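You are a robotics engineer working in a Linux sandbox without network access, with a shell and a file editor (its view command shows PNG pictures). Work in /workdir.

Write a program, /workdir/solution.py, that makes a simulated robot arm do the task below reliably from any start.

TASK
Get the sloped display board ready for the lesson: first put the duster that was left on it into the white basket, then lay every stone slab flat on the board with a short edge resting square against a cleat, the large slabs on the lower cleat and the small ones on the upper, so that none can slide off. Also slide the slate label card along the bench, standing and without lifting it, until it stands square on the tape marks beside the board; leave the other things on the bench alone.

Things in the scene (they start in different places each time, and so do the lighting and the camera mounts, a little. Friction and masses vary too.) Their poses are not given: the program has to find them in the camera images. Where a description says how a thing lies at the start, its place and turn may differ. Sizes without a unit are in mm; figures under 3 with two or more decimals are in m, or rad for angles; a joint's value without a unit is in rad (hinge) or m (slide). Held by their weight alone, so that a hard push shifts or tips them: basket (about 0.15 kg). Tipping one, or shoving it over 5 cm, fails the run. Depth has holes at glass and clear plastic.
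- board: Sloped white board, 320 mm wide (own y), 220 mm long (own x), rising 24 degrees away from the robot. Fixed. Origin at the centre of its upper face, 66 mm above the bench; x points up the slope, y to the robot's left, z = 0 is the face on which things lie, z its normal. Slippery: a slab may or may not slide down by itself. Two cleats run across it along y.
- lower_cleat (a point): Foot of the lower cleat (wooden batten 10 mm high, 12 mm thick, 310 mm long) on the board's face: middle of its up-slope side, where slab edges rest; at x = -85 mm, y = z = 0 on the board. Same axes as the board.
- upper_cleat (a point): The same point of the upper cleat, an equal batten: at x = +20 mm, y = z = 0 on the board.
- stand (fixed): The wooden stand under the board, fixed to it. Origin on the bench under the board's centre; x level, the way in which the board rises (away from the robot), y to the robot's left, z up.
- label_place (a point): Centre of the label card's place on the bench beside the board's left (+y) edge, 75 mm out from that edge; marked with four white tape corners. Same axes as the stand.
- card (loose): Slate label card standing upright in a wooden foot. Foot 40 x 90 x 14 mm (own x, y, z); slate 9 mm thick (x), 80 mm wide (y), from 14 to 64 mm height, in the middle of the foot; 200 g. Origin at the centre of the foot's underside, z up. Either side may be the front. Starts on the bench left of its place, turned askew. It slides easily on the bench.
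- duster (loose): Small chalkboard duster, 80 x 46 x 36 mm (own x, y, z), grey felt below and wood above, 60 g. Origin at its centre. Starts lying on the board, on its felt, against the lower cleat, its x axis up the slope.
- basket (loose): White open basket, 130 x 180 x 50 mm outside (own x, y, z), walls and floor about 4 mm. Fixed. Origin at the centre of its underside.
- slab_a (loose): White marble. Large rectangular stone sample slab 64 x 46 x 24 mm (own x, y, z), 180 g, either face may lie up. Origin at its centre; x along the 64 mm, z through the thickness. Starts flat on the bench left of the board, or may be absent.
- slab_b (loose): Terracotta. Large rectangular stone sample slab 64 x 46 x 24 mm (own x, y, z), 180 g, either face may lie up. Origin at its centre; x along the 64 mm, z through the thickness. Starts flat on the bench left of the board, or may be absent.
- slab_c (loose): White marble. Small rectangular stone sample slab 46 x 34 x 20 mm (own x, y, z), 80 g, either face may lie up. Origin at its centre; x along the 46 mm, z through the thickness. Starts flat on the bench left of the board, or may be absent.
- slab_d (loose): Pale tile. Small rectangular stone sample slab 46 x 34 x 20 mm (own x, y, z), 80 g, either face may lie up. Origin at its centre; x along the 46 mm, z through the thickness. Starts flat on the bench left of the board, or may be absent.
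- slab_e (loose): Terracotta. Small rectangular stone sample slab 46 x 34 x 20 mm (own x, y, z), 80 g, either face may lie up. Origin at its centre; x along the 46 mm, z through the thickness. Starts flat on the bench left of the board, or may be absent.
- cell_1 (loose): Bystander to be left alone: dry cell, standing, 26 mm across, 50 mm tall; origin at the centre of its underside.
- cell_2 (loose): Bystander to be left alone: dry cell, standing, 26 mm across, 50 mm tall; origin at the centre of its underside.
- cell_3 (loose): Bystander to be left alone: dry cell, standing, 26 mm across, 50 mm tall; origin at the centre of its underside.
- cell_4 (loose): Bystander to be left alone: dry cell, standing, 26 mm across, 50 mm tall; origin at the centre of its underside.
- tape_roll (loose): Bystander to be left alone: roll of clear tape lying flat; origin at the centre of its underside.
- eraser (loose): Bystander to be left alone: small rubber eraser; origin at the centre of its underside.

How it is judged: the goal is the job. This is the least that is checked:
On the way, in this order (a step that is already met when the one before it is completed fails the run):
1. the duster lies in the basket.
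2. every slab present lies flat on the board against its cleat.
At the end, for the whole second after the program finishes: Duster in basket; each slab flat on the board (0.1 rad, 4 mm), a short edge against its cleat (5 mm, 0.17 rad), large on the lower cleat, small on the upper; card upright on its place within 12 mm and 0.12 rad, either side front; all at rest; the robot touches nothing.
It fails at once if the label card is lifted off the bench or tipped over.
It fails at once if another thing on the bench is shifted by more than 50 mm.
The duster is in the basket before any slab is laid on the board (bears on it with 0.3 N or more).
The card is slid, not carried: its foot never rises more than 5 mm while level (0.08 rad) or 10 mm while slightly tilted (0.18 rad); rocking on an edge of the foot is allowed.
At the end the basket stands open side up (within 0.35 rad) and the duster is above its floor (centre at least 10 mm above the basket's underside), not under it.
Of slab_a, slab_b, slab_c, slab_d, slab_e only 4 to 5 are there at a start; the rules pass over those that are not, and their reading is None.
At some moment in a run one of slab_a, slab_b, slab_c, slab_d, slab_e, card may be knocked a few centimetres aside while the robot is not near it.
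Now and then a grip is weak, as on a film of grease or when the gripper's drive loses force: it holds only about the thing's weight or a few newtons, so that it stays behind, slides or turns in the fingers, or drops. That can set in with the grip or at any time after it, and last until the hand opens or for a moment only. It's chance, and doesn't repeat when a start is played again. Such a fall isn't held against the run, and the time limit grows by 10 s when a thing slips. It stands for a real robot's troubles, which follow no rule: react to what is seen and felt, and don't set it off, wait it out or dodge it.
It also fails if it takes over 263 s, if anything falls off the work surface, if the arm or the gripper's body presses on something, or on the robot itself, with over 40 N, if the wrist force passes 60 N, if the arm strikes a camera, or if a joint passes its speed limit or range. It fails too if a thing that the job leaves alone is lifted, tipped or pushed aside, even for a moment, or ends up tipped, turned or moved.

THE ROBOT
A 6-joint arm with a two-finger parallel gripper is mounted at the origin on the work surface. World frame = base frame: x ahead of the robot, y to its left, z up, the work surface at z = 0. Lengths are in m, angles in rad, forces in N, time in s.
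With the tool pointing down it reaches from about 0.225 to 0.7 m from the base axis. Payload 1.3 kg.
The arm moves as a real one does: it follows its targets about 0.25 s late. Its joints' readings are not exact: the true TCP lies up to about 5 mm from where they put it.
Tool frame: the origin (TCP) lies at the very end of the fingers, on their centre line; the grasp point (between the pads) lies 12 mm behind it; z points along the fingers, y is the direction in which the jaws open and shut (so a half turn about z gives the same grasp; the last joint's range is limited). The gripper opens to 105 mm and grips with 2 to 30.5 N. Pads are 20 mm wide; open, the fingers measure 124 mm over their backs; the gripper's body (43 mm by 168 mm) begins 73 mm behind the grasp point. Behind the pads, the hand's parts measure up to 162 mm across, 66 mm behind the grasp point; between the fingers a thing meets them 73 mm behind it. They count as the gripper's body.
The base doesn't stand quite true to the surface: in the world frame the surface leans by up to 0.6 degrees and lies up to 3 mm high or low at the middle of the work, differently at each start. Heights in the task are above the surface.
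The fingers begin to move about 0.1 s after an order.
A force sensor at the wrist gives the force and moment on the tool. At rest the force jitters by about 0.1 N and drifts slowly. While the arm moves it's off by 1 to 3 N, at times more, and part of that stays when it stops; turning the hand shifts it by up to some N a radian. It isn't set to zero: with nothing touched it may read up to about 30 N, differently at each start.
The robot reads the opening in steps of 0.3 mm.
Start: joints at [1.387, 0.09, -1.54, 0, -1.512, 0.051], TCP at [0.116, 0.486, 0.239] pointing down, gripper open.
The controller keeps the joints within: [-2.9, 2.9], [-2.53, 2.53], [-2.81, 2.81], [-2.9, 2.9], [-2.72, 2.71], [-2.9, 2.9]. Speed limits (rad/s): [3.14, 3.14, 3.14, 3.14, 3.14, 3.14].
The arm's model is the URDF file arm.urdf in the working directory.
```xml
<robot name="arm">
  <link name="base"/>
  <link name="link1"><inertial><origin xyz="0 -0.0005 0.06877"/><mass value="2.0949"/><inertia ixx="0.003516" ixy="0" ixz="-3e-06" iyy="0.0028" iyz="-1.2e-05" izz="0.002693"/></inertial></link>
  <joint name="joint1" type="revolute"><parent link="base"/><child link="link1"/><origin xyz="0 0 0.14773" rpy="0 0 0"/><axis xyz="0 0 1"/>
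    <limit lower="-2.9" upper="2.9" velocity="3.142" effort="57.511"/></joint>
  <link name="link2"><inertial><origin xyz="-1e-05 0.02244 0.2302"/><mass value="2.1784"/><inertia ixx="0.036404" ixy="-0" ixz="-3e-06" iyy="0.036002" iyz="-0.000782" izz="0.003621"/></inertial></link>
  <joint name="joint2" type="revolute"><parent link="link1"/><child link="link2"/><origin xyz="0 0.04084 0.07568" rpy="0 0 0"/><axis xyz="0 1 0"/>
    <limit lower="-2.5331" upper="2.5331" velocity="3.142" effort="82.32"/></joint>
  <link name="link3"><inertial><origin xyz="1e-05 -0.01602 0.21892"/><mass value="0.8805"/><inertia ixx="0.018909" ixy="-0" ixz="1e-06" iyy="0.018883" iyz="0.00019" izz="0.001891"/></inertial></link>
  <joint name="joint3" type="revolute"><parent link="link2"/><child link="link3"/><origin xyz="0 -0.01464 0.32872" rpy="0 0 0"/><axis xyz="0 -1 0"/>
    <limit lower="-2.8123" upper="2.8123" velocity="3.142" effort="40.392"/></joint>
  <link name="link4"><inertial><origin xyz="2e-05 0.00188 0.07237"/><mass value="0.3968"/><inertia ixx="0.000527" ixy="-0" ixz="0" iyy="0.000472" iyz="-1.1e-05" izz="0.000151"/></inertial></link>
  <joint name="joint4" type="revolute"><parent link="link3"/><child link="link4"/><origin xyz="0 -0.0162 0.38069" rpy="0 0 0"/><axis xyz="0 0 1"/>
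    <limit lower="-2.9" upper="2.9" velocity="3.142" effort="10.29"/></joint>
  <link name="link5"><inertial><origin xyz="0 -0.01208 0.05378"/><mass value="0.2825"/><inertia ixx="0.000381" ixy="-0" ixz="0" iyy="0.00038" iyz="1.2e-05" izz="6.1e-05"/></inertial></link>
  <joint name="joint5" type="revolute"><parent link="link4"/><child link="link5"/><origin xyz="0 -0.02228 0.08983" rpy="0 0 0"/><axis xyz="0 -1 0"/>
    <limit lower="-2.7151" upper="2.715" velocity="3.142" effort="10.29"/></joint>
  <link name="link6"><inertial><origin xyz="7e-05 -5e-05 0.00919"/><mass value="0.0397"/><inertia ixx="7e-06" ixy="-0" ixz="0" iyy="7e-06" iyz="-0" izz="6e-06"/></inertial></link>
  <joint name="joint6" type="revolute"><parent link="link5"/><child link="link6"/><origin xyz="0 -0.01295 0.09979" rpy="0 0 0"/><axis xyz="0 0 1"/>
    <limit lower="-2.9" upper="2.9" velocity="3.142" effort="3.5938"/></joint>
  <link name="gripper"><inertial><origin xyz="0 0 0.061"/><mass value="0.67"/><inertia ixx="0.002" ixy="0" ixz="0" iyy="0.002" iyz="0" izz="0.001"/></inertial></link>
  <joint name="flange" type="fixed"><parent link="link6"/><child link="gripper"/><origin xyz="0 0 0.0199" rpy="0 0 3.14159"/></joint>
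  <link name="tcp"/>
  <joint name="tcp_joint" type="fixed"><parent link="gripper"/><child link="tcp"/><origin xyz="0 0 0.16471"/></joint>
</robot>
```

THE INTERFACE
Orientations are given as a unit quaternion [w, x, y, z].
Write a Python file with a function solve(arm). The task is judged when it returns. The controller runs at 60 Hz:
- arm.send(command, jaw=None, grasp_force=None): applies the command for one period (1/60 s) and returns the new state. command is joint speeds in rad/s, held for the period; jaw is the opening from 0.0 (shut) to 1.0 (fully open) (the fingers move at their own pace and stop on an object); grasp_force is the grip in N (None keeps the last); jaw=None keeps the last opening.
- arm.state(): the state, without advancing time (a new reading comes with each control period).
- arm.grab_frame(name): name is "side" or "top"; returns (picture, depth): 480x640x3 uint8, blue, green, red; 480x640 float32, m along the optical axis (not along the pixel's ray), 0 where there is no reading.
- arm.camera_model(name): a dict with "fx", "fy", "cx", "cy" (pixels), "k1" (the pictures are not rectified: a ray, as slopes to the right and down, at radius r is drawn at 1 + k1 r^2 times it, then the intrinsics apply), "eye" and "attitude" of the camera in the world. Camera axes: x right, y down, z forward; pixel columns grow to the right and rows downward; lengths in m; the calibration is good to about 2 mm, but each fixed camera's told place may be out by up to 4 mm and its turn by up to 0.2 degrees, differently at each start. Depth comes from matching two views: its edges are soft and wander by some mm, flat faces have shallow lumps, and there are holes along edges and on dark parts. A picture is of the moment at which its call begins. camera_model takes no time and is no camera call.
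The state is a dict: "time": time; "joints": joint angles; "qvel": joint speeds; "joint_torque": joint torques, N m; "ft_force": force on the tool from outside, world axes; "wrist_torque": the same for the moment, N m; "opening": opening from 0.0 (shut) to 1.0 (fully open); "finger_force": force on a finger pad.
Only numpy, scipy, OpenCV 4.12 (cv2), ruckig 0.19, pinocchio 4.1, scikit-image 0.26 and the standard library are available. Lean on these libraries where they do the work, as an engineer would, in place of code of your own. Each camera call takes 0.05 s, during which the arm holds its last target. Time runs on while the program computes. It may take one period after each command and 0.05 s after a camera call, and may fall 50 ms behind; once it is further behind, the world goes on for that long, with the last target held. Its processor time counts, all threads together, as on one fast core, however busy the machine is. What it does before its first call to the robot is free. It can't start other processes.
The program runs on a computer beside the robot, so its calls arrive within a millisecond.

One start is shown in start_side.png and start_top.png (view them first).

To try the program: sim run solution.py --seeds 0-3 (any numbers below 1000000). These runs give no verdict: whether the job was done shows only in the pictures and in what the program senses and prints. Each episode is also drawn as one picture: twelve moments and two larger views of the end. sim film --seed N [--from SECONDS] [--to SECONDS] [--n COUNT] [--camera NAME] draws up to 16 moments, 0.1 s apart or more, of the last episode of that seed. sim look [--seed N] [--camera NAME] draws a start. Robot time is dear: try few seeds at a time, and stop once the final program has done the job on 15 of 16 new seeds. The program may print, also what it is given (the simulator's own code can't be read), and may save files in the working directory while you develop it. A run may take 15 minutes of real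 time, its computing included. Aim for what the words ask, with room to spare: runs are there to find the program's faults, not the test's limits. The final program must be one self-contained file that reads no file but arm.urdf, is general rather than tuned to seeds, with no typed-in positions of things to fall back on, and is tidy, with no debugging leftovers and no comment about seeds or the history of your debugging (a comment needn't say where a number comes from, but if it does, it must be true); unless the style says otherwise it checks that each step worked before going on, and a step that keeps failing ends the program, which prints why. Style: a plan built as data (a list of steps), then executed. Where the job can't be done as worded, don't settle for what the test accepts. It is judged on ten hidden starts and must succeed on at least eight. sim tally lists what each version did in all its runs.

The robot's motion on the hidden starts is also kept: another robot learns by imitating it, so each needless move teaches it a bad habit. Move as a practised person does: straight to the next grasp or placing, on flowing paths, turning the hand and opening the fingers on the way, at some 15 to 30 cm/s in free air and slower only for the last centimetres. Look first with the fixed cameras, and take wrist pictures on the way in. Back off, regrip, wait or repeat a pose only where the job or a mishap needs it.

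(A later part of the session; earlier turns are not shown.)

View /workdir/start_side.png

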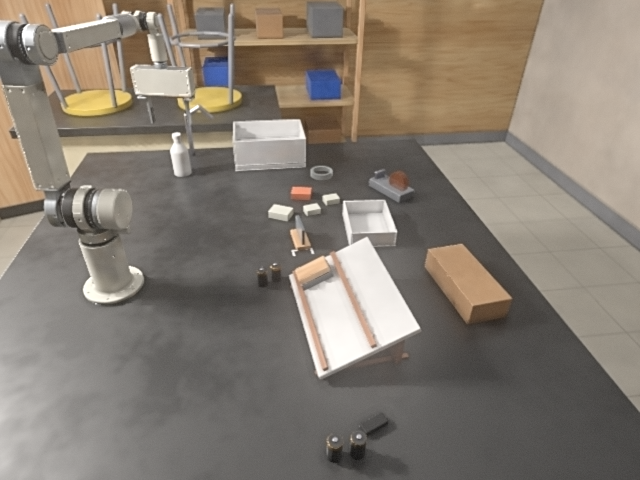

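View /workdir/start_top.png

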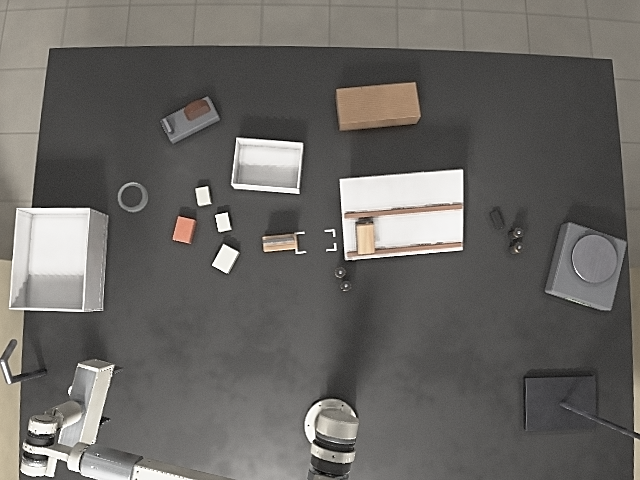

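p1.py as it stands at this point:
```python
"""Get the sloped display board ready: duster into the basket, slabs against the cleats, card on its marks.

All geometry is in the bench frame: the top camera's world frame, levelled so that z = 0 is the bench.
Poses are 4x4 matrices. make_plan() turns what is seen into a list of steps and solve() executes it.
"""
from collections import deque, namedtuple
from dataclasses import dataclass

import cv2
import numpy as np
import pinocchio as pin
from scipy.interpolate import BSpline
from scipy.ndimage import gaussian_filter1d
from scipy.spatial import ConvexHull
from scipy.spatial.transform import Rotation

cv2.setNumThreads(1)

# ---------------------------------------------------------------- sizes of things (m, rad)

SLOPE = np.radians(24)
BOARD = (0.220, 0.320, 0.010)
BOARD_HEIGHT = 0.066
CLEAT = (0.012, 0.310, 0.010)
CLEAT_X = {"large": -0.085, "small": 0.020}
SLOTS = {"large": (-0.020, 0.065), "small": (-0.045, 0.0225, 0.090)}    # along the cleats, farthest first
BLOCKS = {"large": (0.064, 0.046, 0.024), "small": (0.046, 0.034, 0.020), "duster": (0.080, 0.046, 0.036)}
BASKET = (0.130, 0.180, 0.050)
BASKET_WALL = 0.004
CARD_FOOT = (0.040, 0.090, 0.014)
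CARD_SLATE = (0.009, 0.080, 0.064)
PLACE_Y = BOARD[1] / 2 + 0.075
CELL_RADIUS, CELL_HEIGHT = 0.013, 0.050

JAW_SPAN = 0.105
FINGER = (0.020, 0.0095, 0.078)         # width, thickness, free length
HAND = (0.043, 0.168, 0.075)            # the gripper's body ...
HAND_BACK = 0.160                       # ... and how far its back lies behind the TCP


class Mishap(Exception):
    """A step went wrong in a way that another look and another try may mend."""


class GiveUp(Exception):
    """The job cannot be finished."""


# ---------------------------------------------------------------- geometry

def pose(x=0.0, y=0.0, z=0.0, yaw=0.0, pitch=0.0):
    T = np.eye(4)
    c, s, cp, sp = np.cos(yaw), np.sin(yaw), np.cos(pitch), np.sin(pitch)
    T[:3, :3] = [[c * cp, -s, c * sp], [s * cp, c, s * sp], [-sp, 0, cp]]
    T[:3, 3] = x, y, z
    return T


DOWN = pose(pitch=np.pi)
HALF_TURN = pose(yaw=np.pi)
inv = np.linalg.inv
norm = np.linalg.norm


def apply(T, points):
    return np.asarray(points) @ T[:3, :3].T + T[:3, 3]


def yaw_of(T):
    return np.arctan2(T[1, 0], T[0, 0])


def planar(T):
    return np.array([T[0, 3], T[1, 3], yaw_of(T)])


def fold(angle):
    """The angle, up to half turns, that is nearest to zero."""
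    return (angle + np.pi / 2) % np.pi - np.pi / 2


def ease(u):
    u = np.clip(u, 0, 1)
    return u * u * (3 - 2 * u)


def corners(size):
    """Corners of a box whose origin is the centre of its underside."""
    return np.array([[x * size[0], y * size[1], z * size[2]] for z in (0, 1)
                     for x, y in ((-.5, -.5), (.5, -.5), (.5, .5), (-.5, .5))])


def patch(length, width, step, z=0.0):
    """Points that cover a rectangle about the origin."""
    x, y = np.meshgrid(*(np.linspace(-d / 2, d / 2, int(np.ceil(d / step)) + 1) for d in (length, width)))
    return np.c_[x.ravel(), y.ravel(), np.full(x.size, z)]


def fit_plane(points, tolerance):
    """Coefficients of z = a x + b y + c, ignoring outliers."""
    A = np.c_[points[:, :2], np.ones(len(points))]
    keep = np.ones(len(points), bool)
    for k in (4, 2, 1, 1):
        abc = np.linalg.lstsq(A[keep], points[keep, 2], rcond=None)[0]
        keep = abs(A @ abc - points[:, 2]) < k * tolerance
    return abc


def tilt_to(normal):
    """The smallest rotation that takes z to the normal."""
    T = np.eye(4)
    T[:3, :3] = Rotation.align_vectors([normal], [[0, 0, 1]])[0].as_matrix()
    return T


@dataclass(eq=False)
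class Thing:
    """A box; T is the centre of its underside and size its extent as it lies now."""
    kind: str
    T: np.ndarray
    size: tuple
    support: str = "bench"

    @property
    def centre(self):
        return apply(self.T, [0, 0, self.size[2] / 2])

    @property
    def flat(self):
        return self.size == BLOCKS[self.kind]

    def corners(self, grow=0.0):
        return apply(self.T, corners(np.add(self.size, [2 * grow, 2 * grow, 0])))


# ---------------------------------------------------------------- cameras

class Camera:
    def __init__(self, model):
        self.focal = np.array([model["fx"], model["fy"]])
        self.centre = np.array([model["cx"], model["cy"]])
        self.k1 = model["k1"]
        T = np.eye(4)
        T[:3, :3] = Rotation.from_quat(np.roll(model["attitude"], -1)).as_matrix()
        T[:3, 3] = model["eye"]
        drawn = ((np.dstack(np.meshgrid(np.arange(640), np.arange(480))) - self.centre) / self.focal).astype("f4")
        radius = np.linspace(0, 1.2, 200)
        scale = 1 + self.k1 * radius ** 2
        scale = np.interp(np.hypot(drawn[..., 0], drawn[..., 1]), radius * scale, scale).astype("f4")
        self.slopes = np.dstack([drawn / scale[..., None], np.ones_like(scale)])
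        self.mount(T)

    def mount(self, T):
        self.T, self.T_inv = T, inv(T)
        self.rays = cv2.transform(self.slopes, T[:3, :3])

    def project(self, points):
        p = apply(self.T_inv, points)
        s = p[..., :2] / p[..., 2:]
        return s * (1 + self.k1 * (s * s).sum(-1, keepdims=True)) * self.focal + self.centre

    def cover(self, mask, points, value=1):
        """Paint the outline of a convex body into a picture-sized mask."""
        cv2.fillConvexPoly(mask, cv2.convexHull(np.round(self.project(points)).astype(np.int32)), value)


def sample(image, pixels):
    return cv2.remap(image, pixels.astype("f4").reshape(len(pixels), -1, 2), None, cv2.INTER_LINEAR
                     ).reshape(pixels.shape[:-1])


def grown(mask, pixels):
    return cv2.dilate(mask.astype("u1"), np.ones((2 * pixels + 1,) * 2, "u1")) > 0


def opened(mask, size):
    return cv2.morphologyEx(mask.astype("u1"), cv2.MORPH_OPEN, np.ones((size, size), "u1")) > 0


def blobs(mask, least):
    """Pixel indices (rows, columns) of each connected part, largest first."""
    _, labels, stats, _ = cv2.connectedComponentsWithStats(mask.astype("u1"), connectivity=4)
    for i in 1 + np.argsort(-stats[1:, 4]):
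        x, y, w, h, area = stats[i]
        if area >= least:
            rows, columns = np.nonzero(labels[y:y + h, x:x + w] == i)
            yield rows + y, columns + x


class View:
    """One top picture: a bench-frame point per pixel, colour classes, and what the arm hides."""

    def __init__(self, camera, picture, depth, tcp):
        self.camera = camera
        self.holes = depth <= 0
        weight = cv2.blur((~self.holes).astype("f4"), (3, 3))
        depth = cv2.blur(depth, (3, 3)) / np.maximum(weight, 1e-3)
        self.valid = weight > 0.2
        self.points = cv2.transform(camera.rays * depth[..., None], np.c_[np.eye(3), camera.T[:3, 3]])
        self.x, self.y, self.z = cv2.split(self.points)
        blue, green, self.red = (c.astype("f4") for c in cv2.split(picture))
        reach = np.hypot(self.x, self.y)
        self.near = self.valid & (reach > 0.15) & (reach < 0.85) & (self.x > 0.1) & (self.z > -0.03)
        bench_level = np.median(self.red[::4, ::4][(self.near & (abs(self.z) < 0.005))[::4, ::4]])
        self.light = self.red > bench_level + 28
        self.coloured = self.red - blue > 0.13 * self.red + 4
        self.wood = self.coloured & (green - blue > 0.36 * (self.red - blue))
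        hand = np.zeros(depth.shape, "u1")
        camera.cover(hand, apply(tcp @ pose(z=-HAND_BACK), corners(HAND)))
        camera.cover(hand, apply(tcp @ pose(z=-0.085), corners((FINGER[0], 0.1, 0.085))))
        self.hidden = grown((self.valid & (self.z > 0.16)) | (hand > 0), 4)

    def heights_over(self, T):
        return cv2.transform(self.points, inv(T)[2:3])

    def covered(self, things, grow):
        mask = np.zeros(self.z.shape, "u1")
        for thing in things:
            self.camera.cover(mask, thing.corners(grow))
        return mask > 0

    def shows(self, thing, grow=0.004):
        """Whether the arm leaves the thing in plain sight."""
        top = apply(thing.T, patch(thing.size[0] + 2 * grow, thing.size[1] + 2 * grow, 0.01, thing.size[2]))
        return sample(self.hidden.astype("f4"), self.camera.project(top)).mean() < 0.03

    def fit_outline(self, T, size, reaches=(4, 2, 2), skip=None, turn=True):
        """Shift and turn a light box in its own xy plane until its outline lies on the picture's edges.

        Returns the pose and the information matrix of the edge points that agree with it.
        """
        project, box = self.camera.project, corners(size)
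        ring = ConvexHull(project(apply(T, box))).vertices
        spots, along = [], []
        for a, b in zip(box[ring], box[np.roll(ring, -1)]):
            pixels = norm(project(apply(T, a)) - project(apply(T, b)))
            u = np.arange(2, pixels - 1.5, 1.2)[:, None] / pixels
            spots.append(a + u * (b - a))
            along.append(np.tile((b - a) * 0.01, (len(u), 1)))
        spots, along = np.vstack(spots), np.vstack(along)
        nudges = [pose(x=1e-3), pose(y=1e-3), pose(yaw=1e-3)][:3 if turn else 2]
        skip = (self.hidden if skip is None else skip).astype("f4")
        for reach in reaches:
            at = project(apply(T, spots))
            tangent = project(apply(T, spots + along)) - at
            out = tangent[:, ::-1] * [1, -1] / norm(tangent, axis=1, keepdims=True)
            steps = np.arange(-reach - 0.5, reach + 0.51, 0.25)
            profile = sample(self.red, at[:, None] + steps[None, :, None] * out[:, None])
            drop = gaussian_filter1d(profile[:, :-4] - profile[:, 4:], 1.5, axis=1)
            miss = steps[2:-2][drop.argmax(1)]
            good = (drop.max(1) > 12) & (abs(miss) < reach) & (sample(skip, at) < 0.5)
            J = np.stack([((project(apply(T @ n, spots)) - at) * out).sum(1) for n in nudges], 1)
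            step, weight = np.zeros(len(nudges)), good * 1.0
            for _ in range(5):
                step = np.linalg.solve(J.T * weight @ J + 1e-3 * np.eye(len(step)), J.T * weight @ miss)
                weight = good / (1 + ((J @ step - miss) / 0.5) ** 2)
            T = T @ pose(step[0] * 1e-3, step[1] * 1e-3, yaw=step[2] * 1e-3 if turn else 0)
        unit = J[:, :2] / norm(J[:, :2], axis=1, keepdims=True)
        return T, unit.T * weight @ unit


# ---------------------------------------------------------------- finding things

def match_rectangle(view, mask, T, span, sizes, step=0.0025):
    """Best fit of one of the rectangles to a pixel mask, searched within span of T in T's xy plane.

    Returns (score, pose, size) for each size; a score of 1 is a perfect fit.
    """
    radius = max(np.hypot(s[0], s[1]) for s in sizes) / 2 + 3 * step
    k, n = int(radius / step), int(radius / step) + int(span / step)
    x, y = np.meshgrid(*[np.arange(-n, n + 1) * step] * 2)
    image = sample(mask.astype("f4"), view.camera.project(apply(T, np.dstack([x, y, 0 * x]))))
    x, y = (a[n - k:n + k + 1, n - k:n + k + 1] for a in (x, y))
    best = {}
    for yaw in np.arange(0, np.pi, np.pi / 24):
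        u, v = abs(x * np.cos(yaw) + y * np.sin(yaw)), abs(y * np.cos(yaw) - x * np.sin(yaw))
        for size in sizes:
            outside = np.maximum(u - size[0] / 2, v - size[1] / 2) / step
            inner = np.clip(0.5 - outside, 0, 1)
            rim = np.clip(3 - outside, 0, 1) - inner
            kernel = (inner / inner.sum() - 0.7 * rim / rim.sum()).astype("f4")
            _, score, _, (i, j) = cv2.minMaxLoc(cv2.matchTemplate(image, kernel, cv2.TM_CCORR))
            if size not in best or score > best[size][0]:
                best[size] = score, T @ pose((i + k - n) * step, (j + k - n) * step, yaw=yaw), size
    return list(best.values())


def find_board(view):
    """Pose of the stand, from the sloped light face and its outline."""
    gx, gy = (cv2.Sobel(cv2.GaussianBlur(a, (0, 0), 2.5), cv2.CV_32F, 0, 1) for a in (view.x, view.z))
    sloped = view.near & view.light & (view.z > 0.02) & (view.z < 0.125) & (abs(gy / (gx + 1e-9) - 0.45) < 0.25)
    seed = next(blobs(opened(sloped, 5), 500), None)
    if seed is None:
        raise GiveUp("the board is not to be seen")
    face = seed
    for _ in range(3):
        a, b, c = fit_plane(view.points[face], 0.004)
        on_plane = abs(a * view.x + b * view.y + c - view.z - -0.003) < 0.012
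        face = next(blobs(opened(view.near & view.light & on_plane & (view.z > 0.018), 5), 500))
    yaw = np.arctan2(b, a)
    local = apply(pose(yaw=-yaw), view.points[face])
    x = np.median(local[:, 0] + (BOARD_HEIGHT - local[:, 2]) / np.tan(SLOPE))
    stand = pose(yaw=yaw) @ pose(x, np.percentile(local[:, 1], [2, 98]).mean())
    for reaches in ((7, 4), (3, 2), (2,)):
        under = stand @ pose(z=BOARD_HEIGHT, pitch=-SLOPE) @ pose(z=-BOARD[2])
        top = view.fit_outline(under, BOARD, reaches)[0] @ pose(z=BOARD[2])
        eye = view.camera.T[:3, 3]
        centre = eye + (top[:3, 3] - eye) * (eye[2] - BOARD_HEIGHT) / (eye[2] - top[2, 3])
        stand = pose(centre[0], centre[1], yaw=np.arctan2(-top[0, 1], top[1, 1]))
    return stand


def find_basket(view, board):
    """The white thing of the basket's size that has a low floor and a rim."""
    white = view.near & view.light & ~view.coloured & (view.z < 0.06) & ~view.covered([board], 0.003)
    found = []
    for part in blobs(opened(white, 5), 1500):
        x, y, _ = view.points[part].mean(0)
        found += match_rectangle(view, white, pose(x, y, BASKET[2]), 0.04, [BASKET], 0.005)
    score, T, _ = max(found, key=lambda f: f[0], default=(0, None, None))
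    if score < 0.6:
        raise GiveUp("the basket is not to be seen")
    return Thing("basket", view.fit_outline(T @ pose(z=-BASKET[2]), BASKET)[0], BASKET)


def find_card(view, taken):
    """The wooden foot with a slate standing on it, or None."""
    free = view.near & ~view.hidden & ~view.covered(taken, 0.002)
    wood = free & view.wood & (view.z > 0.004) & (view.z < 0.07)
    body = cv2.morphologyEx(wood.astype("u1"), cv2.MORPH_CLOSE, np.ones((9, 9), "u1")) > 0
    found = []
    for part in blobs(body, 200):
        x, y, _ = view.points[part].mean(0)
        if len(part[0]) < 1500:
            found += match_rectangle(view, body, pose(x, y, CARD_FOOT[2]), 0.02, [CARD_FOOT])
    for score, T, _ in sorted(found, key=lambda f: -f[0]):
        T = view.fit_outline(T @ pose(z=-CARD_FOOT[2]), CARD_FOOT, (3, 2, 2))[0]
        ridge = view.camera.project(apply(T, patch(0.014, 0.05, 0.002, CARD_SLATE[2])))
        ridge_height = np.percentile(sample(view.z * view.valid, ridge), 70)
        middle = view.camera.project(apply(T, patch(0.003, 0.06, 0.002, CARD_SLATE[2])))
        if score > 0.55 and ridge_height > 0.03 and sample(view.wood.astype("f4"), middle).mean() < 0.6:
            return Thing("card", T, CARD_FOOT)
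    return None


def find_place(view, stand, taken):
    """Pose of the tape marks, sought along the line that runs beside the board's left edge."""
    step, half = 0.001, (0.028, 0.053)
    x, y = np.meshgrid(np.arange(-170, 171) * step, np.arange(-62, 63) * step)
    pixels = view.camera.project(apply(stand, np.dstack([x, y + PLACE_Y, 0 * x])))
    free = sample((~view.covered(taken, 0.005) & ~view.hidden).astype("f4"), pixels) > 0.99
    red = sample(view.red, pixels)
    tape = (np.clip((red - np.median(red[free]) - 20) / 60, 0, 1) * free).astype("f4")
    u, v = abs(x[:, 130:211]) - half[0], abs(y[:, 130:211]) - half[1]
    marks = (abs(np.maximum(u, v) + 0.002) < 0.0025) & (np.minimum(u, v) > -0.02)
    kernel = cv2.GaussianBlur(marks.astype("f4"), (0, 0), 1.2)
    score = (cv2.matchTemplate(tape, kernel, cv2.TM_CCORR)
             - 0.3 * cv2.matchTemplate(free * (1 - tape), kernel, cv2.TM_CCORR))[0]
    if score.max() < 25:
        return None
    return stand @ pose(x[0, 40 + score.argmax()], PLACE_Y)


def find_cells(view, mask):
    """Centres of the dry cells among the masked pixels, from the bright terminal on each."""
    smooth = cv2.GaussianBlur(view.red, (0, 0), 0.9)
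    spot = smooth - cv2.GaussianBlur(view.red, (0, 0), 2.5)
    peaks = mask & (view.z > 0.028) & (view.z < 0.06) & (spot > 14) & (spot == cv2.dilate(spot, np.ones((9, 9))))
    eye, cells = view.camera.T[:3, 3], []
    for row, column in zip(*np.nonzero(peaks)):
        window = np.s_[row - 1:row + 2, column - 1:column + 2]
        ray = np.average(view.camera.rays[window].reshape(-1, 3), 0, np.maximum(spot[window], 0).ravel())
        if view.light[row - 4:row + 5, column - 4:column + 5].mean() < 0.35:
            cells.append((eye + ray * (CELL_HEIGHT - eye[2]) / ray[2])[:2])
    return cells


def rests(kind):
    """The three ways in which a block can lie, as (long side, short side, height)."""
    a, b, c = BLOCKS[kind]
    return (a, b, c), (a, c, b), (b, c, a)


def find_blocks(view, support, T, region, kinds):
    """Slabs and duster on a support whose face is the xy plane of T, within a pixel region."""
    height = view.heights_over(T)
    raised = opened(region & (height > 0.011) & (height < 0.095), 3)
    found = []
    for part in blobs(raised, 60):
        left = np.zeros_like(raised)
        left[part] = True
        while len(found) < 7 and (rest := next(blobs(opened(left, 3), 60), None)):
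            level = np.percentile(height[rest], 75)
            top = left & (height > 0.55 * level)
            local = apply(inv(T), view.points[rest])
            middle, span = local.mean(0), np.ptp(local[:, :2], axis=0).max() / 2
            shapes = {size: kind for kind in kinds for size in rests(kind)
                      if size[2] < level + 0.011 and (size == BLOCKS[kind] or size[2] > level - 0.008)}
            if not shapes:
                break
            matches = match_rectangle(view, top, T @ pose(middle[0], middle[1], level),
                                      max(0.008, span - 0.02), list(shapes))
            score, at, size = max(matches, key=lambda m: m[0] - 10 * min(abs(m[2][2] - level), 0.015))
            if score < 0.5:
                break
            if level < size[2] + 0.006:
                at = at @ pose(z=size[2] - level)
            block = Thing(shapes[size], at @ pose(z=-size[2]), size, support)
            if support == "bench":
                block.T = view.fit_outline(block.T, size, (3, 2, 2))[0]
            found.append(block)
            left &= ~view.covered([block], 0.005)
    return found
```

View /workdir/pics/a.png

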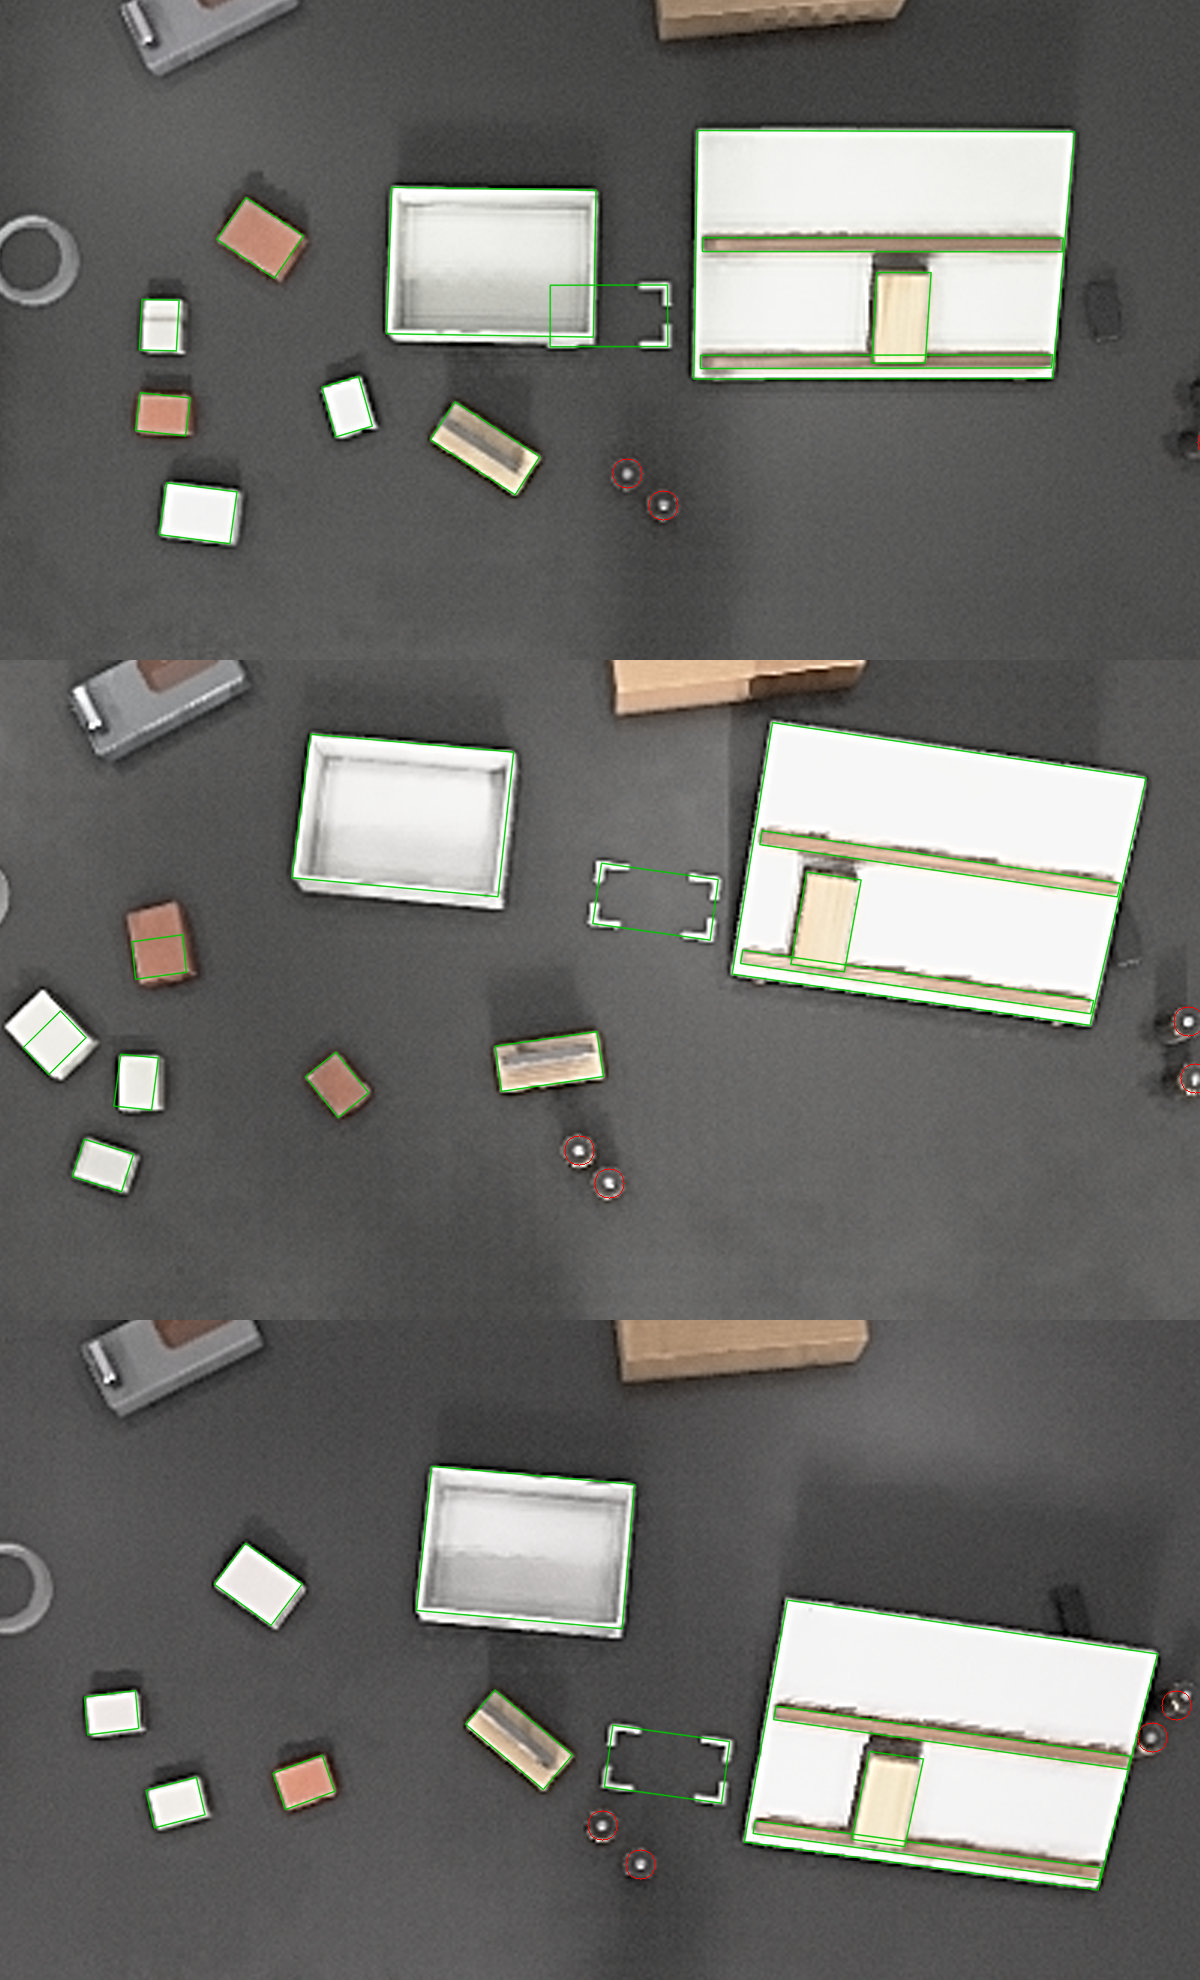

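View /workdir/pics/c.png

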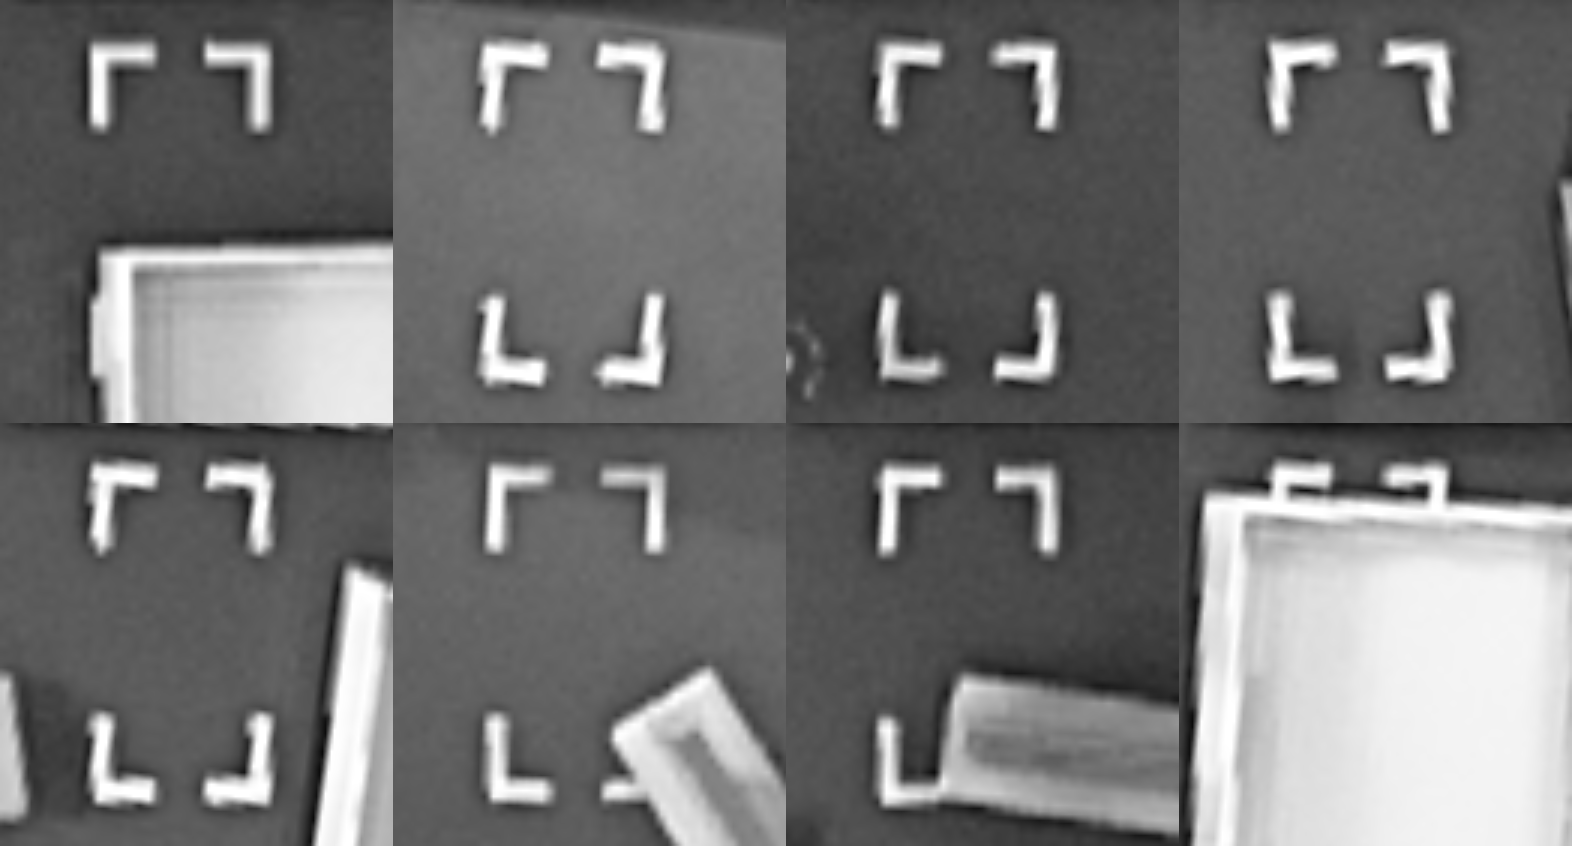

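```bash
cd /workdir; python3 - <<'E'
s=open('p1.py').read()
s=s.replace("DOWN = pose(pitch=np.pi)\nHALF_TURN = pose(yaw=np.pi)\n","DOWN = np.diag([1.0, -1.0, -1.0, 1.0])\n")
s=s.replace("from dataclasses import dataclass\n","from dataclasses import dataclass\nfrom functools import lru_cache\n")
s=s.replace("from scipy.spatial import ConvexHull\n","from scipy.optimize import linear_sum_assignment\nfrom scipy.spatial import ConvexHull\n")
a=s.index("def match_rectangle");b=s.index("def find_board")
s=s[:a]+'''@lru_cache
def rectangle_kernels(size, step):
    """Half width in cells, and for each turn a kernel that rewards a filled rectangle with a free rim."""
    k = int(np.hypot(size[0], size[1]) / 2 / step) + 3
    x, y = np.meshgrid(*[np.arange(-k, k + 1) * step] * 2)
    kernels = {}
    for yaw in np.arange(0, np.pi, np.pi / 24):
        u, v = abs(x * np.cos(yaw) + y * np.sin(yaw)), abs(y * np.cos(yaw) - x * np.sin(yaw))
        outside = np.maximum(u - size[0] / 2, v - size[1] / 2) / step
        inner = np.clip(0.5 - outside, 0, 1)
        rim = np.clip(3 - outside, 0, 1) - inner
        kernels[yaw] = (inner / inner.sum() - 0.6 * rim / rim.sum()).astype("f4")
    return k, kernels


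def match_rectangle(view, mask, T, span, size, step=0.0025):
    """(score, pose) of the rectangle that best fits a pixel mask, within span of T in T's xy plane.

    A score of 1 is a perfect fit.
    """
    k, kernels = rectangle_kernels(size, step)
    shift = int(span / step)
    x, y = np.meshgrid(*[np.arange(-k - shift, k + shift + 1) * step] * 2)
    image = sample(mask.astype("f4"), view.camera.project(apply(T, np.dstack([x, y, 0 * x]))))
    scores = np.array([cv2.matchTemplate(image, kernel, cv2.TM_CCORR) for kernel in kernels.values()])
    turn, j, i = np.unravel_index(scores.argmax(), scores.shape)
    return scores.max(), T @ pose((i - shift) * step, (j - shift) * step, yaw=list(kernels)[turn])


'''+s[b:]
s=s.replace("found += match_rectangle(view, white, pose(x, y, BASKET[2]), 0.04, [BASKET], 0.005)","found.append(match_rectangle(view, white, pose(x, y, BASKET[2]), 0.04, BASKET, 0.005))")
s=s.replace("score, T, _ = max(found, key=lambda f: f[0], default=(0, None, None))","score, T = max(found, key=lambda f: f[0], default=(0, None))")
s=s.replace('''    if score < 0.6:
        raise GiveUp("the basket is not to be seen")''','''    if score < 0.6:
        return None''')
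s=s.replace("found += match_rectangle(view, body, pose(x, y, CARD_FOOT[2]), 0.02, [CARD_FOOT])","found.append(match_rectangle(view, body, pose(x, y, CARD_FOOT[2]), 0.02, CARD_FOOT))")
s=s.replace("for score, T, _ in sorted","for score, T in sorted")
s=s.replace("view.z - -0.003)","view.z)")
s=s.replace("step, half = 0.001, (0.028, 0.053)","step = 0.001")
s=s.replace("u, v = abs(x[:, 130:211]) - half[0], abs(y[:, 130:211]) - half[1]","u, v = abs(x[:, 130:211]) - TAPE[0] / 2, abs(y[:, 130:211]) - TAPE[1] / 2")
s=s.replace("(abs(np.maximum(u, v) + 0.002) < 0.0025) & (np.minimum(u, v) > -0.02)","(abs(np.maximum(u, v) + 0.003) < 0.003) & (np.minimum(u, v) > -0.022)")
s=s.replace("PLACE_Y =","TAPE = (0.060, 0.110)                   # outline of the four tape corners\nPLACE_Y =")
a=s.index("def find_blocks")
s=s[:a]+'''def find_blocks(view, support, T, region, shapes):
    """Slabs and duster on a support whose face is the xy plane of T; shapes maps each size sought to its kind."""
    height = view.heights_over(T)
    raised = opened(region & (height > 0.0125) & (height < 0.095), 3)
    found = []
    for part in blobs(raised, 50):
        left = np.zeros_like(raised)
        left[part] = True
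        if support == "bench":
            left = grown(left, 1) & region
        while len(part[0]) < 2500 and (rest := next(blobs(opened(left, 3), 50), None)):
            level = np.percentile(height[rest], 75)
            top = left if level < 0.03 else left & (height > 0.5 * level)
            local = apply(inv(T), view.points[rest])
            middle, extent = local.mean(0), np.ptp(local[:, :2], axis=0).max()
            area = top.sum() * (view.camera.T[2, 3] / view.camera.focal[0]) ** 2
            matches = []
            for size, kind in shapes.items():
                raised_by = level - size[2]
                if -0.011 < raised_by < (0.028 if size == BLOCKS[kind] else 0.008) and size[0] * size[1] < 2 * area:
                    score, at = match_rectangle(view, top, T @ pose(middle[0], middle[1], level),
                                                max(0.008, (extent - size[1]) / 2), size)
                    merit = score + 0.4 * min(size[0] * size[1] / area, 0.8) - 8 * min(abs(raised_by), 0.015)
                    matches.append((merit, score, at @ pose(z=-size[2] if raised_by > 0.006 else -level), size))
            _, score, at, size = max(matches, key=lambda m: m[0], default=(0, 0, None, None))
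            if score < 0.5:
                break
            block = Thing(shapes[size], at, size, support)
            if support == "bench":
                block.T = view.fit_outline(at, size, (3, 2, 2))[0]
            found.append(block)
            left &= ~view.covered([block], 0.005)
    return found


def find_hand(view, tcp):
    """Where the picture shows the gripper's body, less where the joints put it, and the weight of that."""
    back = tcp @ pose(z=-HAND_BACK)
    behind = -view.heights_over(back)
    wrist = grown(view.valid & (behind > 0.02), 2)
    face = view.covered([Thing("hand", back, (HAND[0] - 0.018, HAND[1] - 0.022, 0))], 0)
    face &= view.valid & ~wrist & (abs(behind) < 0.015)
    if face.sum() < 25:
        return np.zeros(3), np.zeros((3, 3))
    seen, edges = view.fit_outline(back @ pose(z=-np.median(behind[face])), HAND, (4, 3, 2), wrist, turn=False)
    weight = np.diag([0, 0, min(face.sum() / 100, 1.5)])
    weight[:2, :2] = edges @ np.linalg.inv(10 * np.eye(2) + edges / 3)
    return seen[:3, 3] - back[:3, 3], tcp[:3, :3] @ weight @ tcp[:3, :3].T
'''
open('p1.py','w').write(s)
E
cat > p2.py <<'E'


# ---------------------------------------------------------------- the arm

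RATE = 60
SPEED, TURN_SPEED, ACCELERATION = 0.29, 2.0, 1.0
CREEP = 0.022           # speed at which a touch is sought
LEAD = 0.09             # the targets run this far ahead of the path, which cancels most of the servo's lag
LAG_TICKS = 10          # what is left of the lag
WRIST_RANGE = 2.7


def tool_pose(tool):
    """A tool vector is (x, y, z, yaw, tilt about x, tilt about y); with no tilt the fingers point down."""
    T = pose(*tool[:4]) @ DOWN
    T[:3, :3] = pin.exp3(np.array([tool[4], tool[5], 0.0])) @ T[:3, :3]
    return T


def tool_vector(T, near_yaw):
    """The tool vector for fingers that point along -z of T and close along its y, turned least from near_yaw."""
    axis = np.array([-T[2 - 1, 2], T[0, 2], 0.0])
    tilt = axis * np.arctan2(norm(axis), T[2, 2]) / max(norm(axis), 1e-9)
    yaw = near_yaw + fold(yaw_of(pin.exp3(-tilt) @ T[:3, :3]) - near_yaw)
    wrist = np.arctan2(T[1, 3], T[0, 3]) - yaw
    if abs(wrist) > WRIST_RANGE:
        yaw += np.pi * np.sign(wrist)
    return np.r_[T[:3, 3], yaw, tilt[:2]]


def backwards(tool):
    """The direction in which the hand withdraws, as a change of the tool vector."""
    return np.r_[-tool_pose(tool)[:3, 2], 0, 0, 0]


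def spline_basis(controls, samples):
    knots = np.r_[[0] * 3, np.linspace(0, 1, controls - 2), [1] * 3]
    return BSpline.design_matrix(np.linspace(0, 1, samples), knots, 3).toarray()


def timed(path, speed=SPEED, end_speed=0.0):
    """One tool vector per control period along a path: brisk in the middle, slow near the ends and in bends."""
    steps = np.diff(path, axis=0) * ([1] * 3 + [speed / TURN_SPEED] * 3)
    ds = np.maximum(norm(steps, axis=1), 1e-7)
    s = np.r_[0, np.cumsum(ds)]
    bend = np.r_[0, norm(np.diff(steps / ds[:, None], axis=0), axis=1) / ds[1:], 0]
    v = np.minimum.reduce([np.full(len(s), speed), np.sqrt(1.3 * ACCELERATION / (bend + 1e-6)),
                           0.035 + 4 * (s[-1] - s), 0.06 + 8 * s])
    v[0], v[-1] = 0.0, end_speed
    for i in range(1, len(v)):
        v[i] = min(v[i], np.sqrt(v[i - 1] ** 2 + 2 * ACCELERATION * ds[i - 1]))
    for i in range(len(v) - 2, -1, -1):
        v[i] = min(v[i], np.sqrt(v[i + 1] ** 2 + 2 * ACCELERATION * ds[i]))
    t = np.r_[0, np.cumsum(2 * ds / (v[1:] + v[:-1]))]
    ticks = np.arange(-3, t[-1] * RATE + 12) / RATE
    at = gaussian_filter1d(np.interp(ticks, t, s) + end_speed * np.maximum(ticks - t[-1], 0), 2, mode="nearest")
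    at = at[:np.searchsorted(at, s[-1] - 5e-5) + 1]
    return np.stack([np.interp(at, s, column) for column in path.T], 1)


class Robot:
    """Cartesian control in the bench frame, with a watch on the wrist force and on what is held."""

    model = pin.buildModelFromUrdf("arm.urdf")
    data = model.createData()
    tcp = model.getFrameId("tcp")

    def __init__(self, arm):
        self.arm, self.state = arm, arm.state()
        self.q = self.target = np.array(self.state["joints"])
        self.jaw, self.grip = JAW_SPAN, 10.0
        self.held_width = None
        self.forces = deque([np.array(self.state["ft_force"])], 30)
        self.trail = deque(maxlen=60)
        self.rebase(np.eye(4))

    def forward(self, q):
        pin.framesForwardKinematics(self.model, self.data, np.asarray(q))
        return self.base @ self.data.oMf[self.tcp].homogeneous

    def rebase(self, base):
        """Say where the base stands in the bench frame. The arm stays where it is."""
        self.base = base
        self.tool = tool_vector(self.forward(self.q) @ DOWN, self.q[0] - self.q[5])
        self.trail.clear()
        self.trail.append(self.tool)

    def measured(self):
        return self.forward(self.state["joints"])

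    @property
    def opening(self):
        return self.state["opening"] * JAW_SPAN

    def force(self, newest=0, oldest=2):
        """Mean wrist force between so many periods ago."""
        return np.mean(list(self.forces)[::-1][min(newest, len(self.forces) - 1):oldest], 0)

    def inverse(self, tool, q, iterations=2):
        goal, R = tool_pose(tool), self.base[:3, :3]
        for _ in range(iterations):
            T = self.forward(q)
            error = np.r_[(goal[:3, 3] - T[:3, 3]) @ R, pin.log3(goal[:3, :3] @ T[:3, :3].T) @ R]
            J = pin.computeFrameJacobian(self.model, self.data, q, self.tcp, pin.LOCAL_WORLD_ALIGNED)
            q = q + np.clip(J.T @ np.linalg.solve(J @ J.T + 1e-5 * np.eye(6), error), -0.3, 0.3)
        return q

    def reaches(self, tool):
        """Whether the arm can take the pose with a bent elbow and wrist, inside its joint ranges."""
        azimuth = np.arctan2(tool[1], tool[0])
        q = self.inverse(tool, np.array([azimuth, 0.4, -1.6, 0, -1.1, azimuth - tool[3]]), 14)
        return (norm(self.forward(q)[:3, 3] - tool[:3]) < 1e-3 and q[2] < -0.3 and q[4] < -0.25
                and np.all(abs(q) < self.model.upperPositionLimit - 0.08))

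    def tick(self, tool=None):
        """One control period, heading for the tool vector or else staying."""
        q = self.q if tool is None else self.inverse(tool, self.q)
        speeds = np.clip((q + LEAD * RATE * (q - self.q) - self.target) * RATE, -2.6, 2.6)
        self.state = self.arm.send(speeds, min(self.jaw / JAW_SPAN, 1.0), self.grip)
        self.q, self.target = q, self.target + speeds / RATE
        self.tool = self.tool if tool is None else np.array(tool)
        self.trail.append(self.tool)
        self.forces.append(np.array(self.state["ft_force"]))

    def wait(self, ticks):
        for _ in range(ticks):
            self.tick()

    def brake(self):
        step = self.trail[-1] - self.trail[-min(2, len(self.trail))]
        for share in np.linspace(1, 0, 10)[1:]:
            self.tick(self.tool + share * step)

    def recoil(self, extra_ticks=1):
        """Take the target back to where the lagging arm met something."""
        start, goal = self.tool, self.trail[-min(LAG_TICKS + extra_ticks + 1, len(self.trail))]
        for share in (1 / 3, 2 / 3, 1):
            self.tick(start + share * (goal - start))

    def watch(self, limit):
        if self.held_width and self.opening < self.held_width - 0.003:
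            self.held_width = None
            self.brake()
            raise Mishap("it slipped out of the fingers")
        if norm(self.force() - self.force(8, 20)) > limit:
            self.recoil(6)
            raise Mishap("the hand met something in its way")

    def follow(self, tools, limit=16.0):
        for tool in tools:
            self.tick(tool)
            self.watch(limit)

    def feel(self, direction, reach, touched):
        """Creep in a direction until touched(change of force, way gone) holds; returns whether it did."""
        start, free = self.tool, self.force(1, 7)
        for gone in np.r_[np.arange(CREEP / RATE, reach, CREEP / RATE), [reach] * LAG_TICKS]:
            self.tick(start + direction * gone)
            if touched(self.force() - free, gone):
                self.recoil()
                return True
            self.watch(30.0)
        return False

    def move_jaws(self, opening, grip=None):
        self.jaw, self.grip = opening, grip or self.grip
        self.held_width = None
        self.tick()

    def await_grip(self, width):
        """Wait for the closing fingers to stop and check that they hold something of the given width."""
        openings = deque([np.inf] * 3, 3)
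        for _ in range(RATE):
            self.tick()
            openings.append(self.opening)
            if np.ptp(openings) < 4e-4 and (self.state["finger_force"] > 0.5 or self.opening < 0.001):
                break
        if abs(self.opening - width) > min(0.006, 0.6 * width):
            raise Mishap(f"the fingers closed to {self.opening * 1e3:.0f} mm, not {width * 1e3:.0f} mm")
        self.held_width = self.opening

    def await_opening(self):
        for _ in range(RATE):
            if self.opening > self.jaw - 0.004:
                return
            self.tick()
E
sed -i 's/T\[2 - 1, 2\]/T[1, 2]/' p2.py
cat > cal_tail.py <<'E'
import pickle,time
def solve(arm):
    np.set_printoptions(precision=1,suppress=True)
    r=Robot(arm);cam=Camera(arm.camera_model('top'));fr=arm.grab_frame('top');v=View(cam,*fr,r.measured())
    a,b,c=fit_plane(v.points[v.near&(abs(v.z)<.015)][::7],.003)
    B=inv(pose(z=c)@tilt_to([-a,-b,1]));cam.mount(B@cam.T);r.rebase(B);rec=[]
    def sight():
        fr=arm.grab_frame('top');T=r.measured();v=View(cam,*fr,T);d,w=find_hand(v,T);print(T[:3,3]*1e3,d*1e3,np.diag(w));rec.append((fr,T))
    def go(t):
        r.follow(timed(np.linspace(r.tool,t,60)));r.wait(15)
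    sight();r.jaw=0
    for t in([.4,.33,.1,0,0,0],[.52,.3,.1,1.2,0,0],[.45,.15,.1,-1.2,0,0],[.5,-.1,.14,0,0,-SLOPE],[.25,-.15,.1,0,0,0],[.3,-.25,.012,0,0,0]):
        go(np.array(t));sight()
    print(r.feel(np.array([0,0,-1,0,0,0]),.025,lambda f,g:f[2]>3),r.tool[2]*1e3,r.measured()[2,3]*1e3)
    for i in range(8):r.wait(3);print(r.force(0,1)-r.force(29,30),r.measured()[2,3]*1e3)
    pickle.dump((rec,cam.T,arm.camera_model('top')),open('data/hand_%d.pkl'%time.time_ns(),'wb'))
E
cat p1.py p2.py cal_tail.py > cal.py; sim run cal.py --seeds 0-3
```

```text
seed 0: ran (13.95 s)
  peaks (forces smoothed over 0.04 s; joint_speed as a share of its limit): {'wrist_N': 21.5, 'joint_speed': 0.6}
  printed:
    [116.3 487.3 234.6] [3.  4.2 0.1] [1.3 2.2 1.5]
    [400.5 330.8 101.3] [ 3.1  2.6 -1.5] [1.9 0.9 1.5]
    [520.8 300.7 101.3] [ 4.4  3.5 -0.3] [1.2 2.  1.5]
    [451.3 150.6 101.1] [ 3.1  2.9 -0.5] [1.3 2.  1.5]
    [500.3 -99.9 141.2] [ 1.3  2.2 -1.7] [1.9 1.5 1.6]
    [ 251.2 -150.4  101.3] [ 2.2  1.2 -0.8] [1.3 1.  1.5]
    [ 300.6 -250.4   13.3] [ 2.6  1.8 -1. ] [1.6 1.1 1.5]
    True 4.326007823483042 6.219794580735418
    [-6.3  6.6 21.5] 6.2141266104123885
    [-3.4  4.7 18.1] 6.217515642160436
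    [-3.5  3.6 16.3] 6.230018152396948
    [-2.4  2.7 15.8] 6.234287902367877
    [-1.8  2.8 15.5] 6.231321926120861
    [-2.   2.6 14.8] 6.235116222141715
    [-1.6  2.3 13.8] 6.239788931662065
    [-1.5  2.4 14.2] 6.238403571364263
seed 1: ran (14.0 s)
  peaks (forces smoothed over 0.04 s; joint_speed as a share of its limit): {'wrist_N': 19.86, 'joint_speed': 0.59}
  printed:
    [113.8 486.1 234.6] [-13.2   8.1   1.1] [0.4 1.8 1.5]
    [400.5 330.8 101.4] [-5.9  5.   0.2] [2.1 0.9 1.5]
    [520.7 300.8 101.3] [-4.7  6.8  0.4] [1.2 1.9 1.5]
    [451.3 150.6 101.1] [-4.7  9.  -0.2] [0.9 1.6 1.5]
    [ 500.4 -100.   141.2] [-6.7  6.6 -1.8] [1.9 1.3 1.6]
    [ 251.2 -150.4  101.3] [-4.5  6.4  0.7] [1.4 1.2 1.5]
    [ 300.6 -250.4   13.3] [-4.8  6.2 -0.5] [1.4 1.2 1.5]
    True 3.2260078234830436 5.009762133205625
    [-4.2  5.4 20. ] 5.004408489263629
    [-2.6  3.7 17.4] 5.009009302933893
    [-1.8  3.5 15.7] 5.016982190426195
    [-1.5  3.  14.6] 5.019704594168152
    [-0.8  2.3 14.4] 5.0205785777114755
    [-0.6  1.7 13.6] 5.023705561791767
    [-0.2  1.9 13.5] 5.026176122443899
    [-0.8  1.9 12.6] 5.027069435072737
seed 2: ran (14.23 s)
  peaks (forces smoothed over 0.04 s; joint_speed as a share of its limit): {'wrist_N': 20.9, 'joint_speed': 0.6}
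  printed:
    [117.  487.3 231.8] [2.6 1.7 4.4] [1.2 2.1 1.5]
    [400.5 330.8 101.4] [2.1 0.6 4.8] [2.  0.5 1.5]
    [520.8 300.6 101.3] [3.2 1.1 4.8] [1.2 1.9 1.5]
    [451.3 150.5 101.1] [2.1 1.  5.3] [1.4 2.  1.5]
    [500.3 -99.9 141.2] [-0.   1.   4.8] [1.6 1.4 1.5]
    [ 251.2 -150.4  101.3] [3.3 1.1 8. ] [1.7 1.4 1.3]
    [ 300.6 -250.5   13.3] [1.8 1.2 6.2] [1.6 1.1 1.5]
    True -1.9073255098502901 -1.1552394546070721
    [-5.6  5.2 21.4] -1.1645540291254464
    [-3.8  3.2 18.3] -1.1554843349581176
    [-2.9  3.2 15.2] -1.1436738400047188
    [-2.6  2.4 14.3] -1.1368901082902838
    [-1.7  2.  13.4] -1.136025534777755
    [-1.5  2.  13.2] -1.134085656651997
    [-1.1  1.4 12.7] -1.1384963067818048
    [-1.5  1.5 12.9] -1.1413395098572787
seed 3: ran (14.17 s)
  peaks (forces smoothed over 0.04 s; joint_speed as a share of its limit): {'wrist_N': 22.93, 'joint_speed': 0.6}
  printed:
    [118.6 485.9 241.7] [-0.6 -0.4  1.8] [1.2 2.1 1.5]
    [400.5 330.9 101.4] [-0.7 -1.5  2.2] [1.9 0.8 1.5]
    [520.9 300.5 101.3] [ 0.3 -0.5  2.2] [1.2 2.  1.5]
    [451.3 150.5 101.1] [-0.8 -0.6  2.3] [1.2 1.7 1.5]
    [500.3 -99.9 141.1] [-1.3 -0.8  1.7] [1.4 1.4 1.5]
    [ 251.2 -150.4  101.3] [ 0.2 -1.2  4. ] [1.4 1.1 1.5]
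    [ 300.6 -250.4   13.3] [ 0.1 -1.6  2.5] [1.5 1.3 1.5]
    True -0.44065884318362364 0.8467645717839187
    [-6.   5.7 23.3] 0.828129519541046
    [-4.3  4.2 20.1] 0.8447873040342766
    [-3.4  3.1 17.2] 0.8500221068084395
    [-2.3  3.  15.9] 0.8527598144657187
    [-2.1  2.9 14.9] 0.8588184322192395
    [-1.6  2.3 14.7] 0.8562552469344887
    [-1.8  2.5 14.5] 0.8546169888835574
    [-1.8  1.6 14.9] 0.855682905499657
seed 0 drawn, picture: /workdir/pics/film_13_0.png
seed 1 drawn, picture: /workdir/pics/film_13_1.png
seed 2 drawn, picture: /workdir/pics/film_13_2.png
seed 3 drawn, picture: /workdir/pics/film_13_3.png
4 run
```

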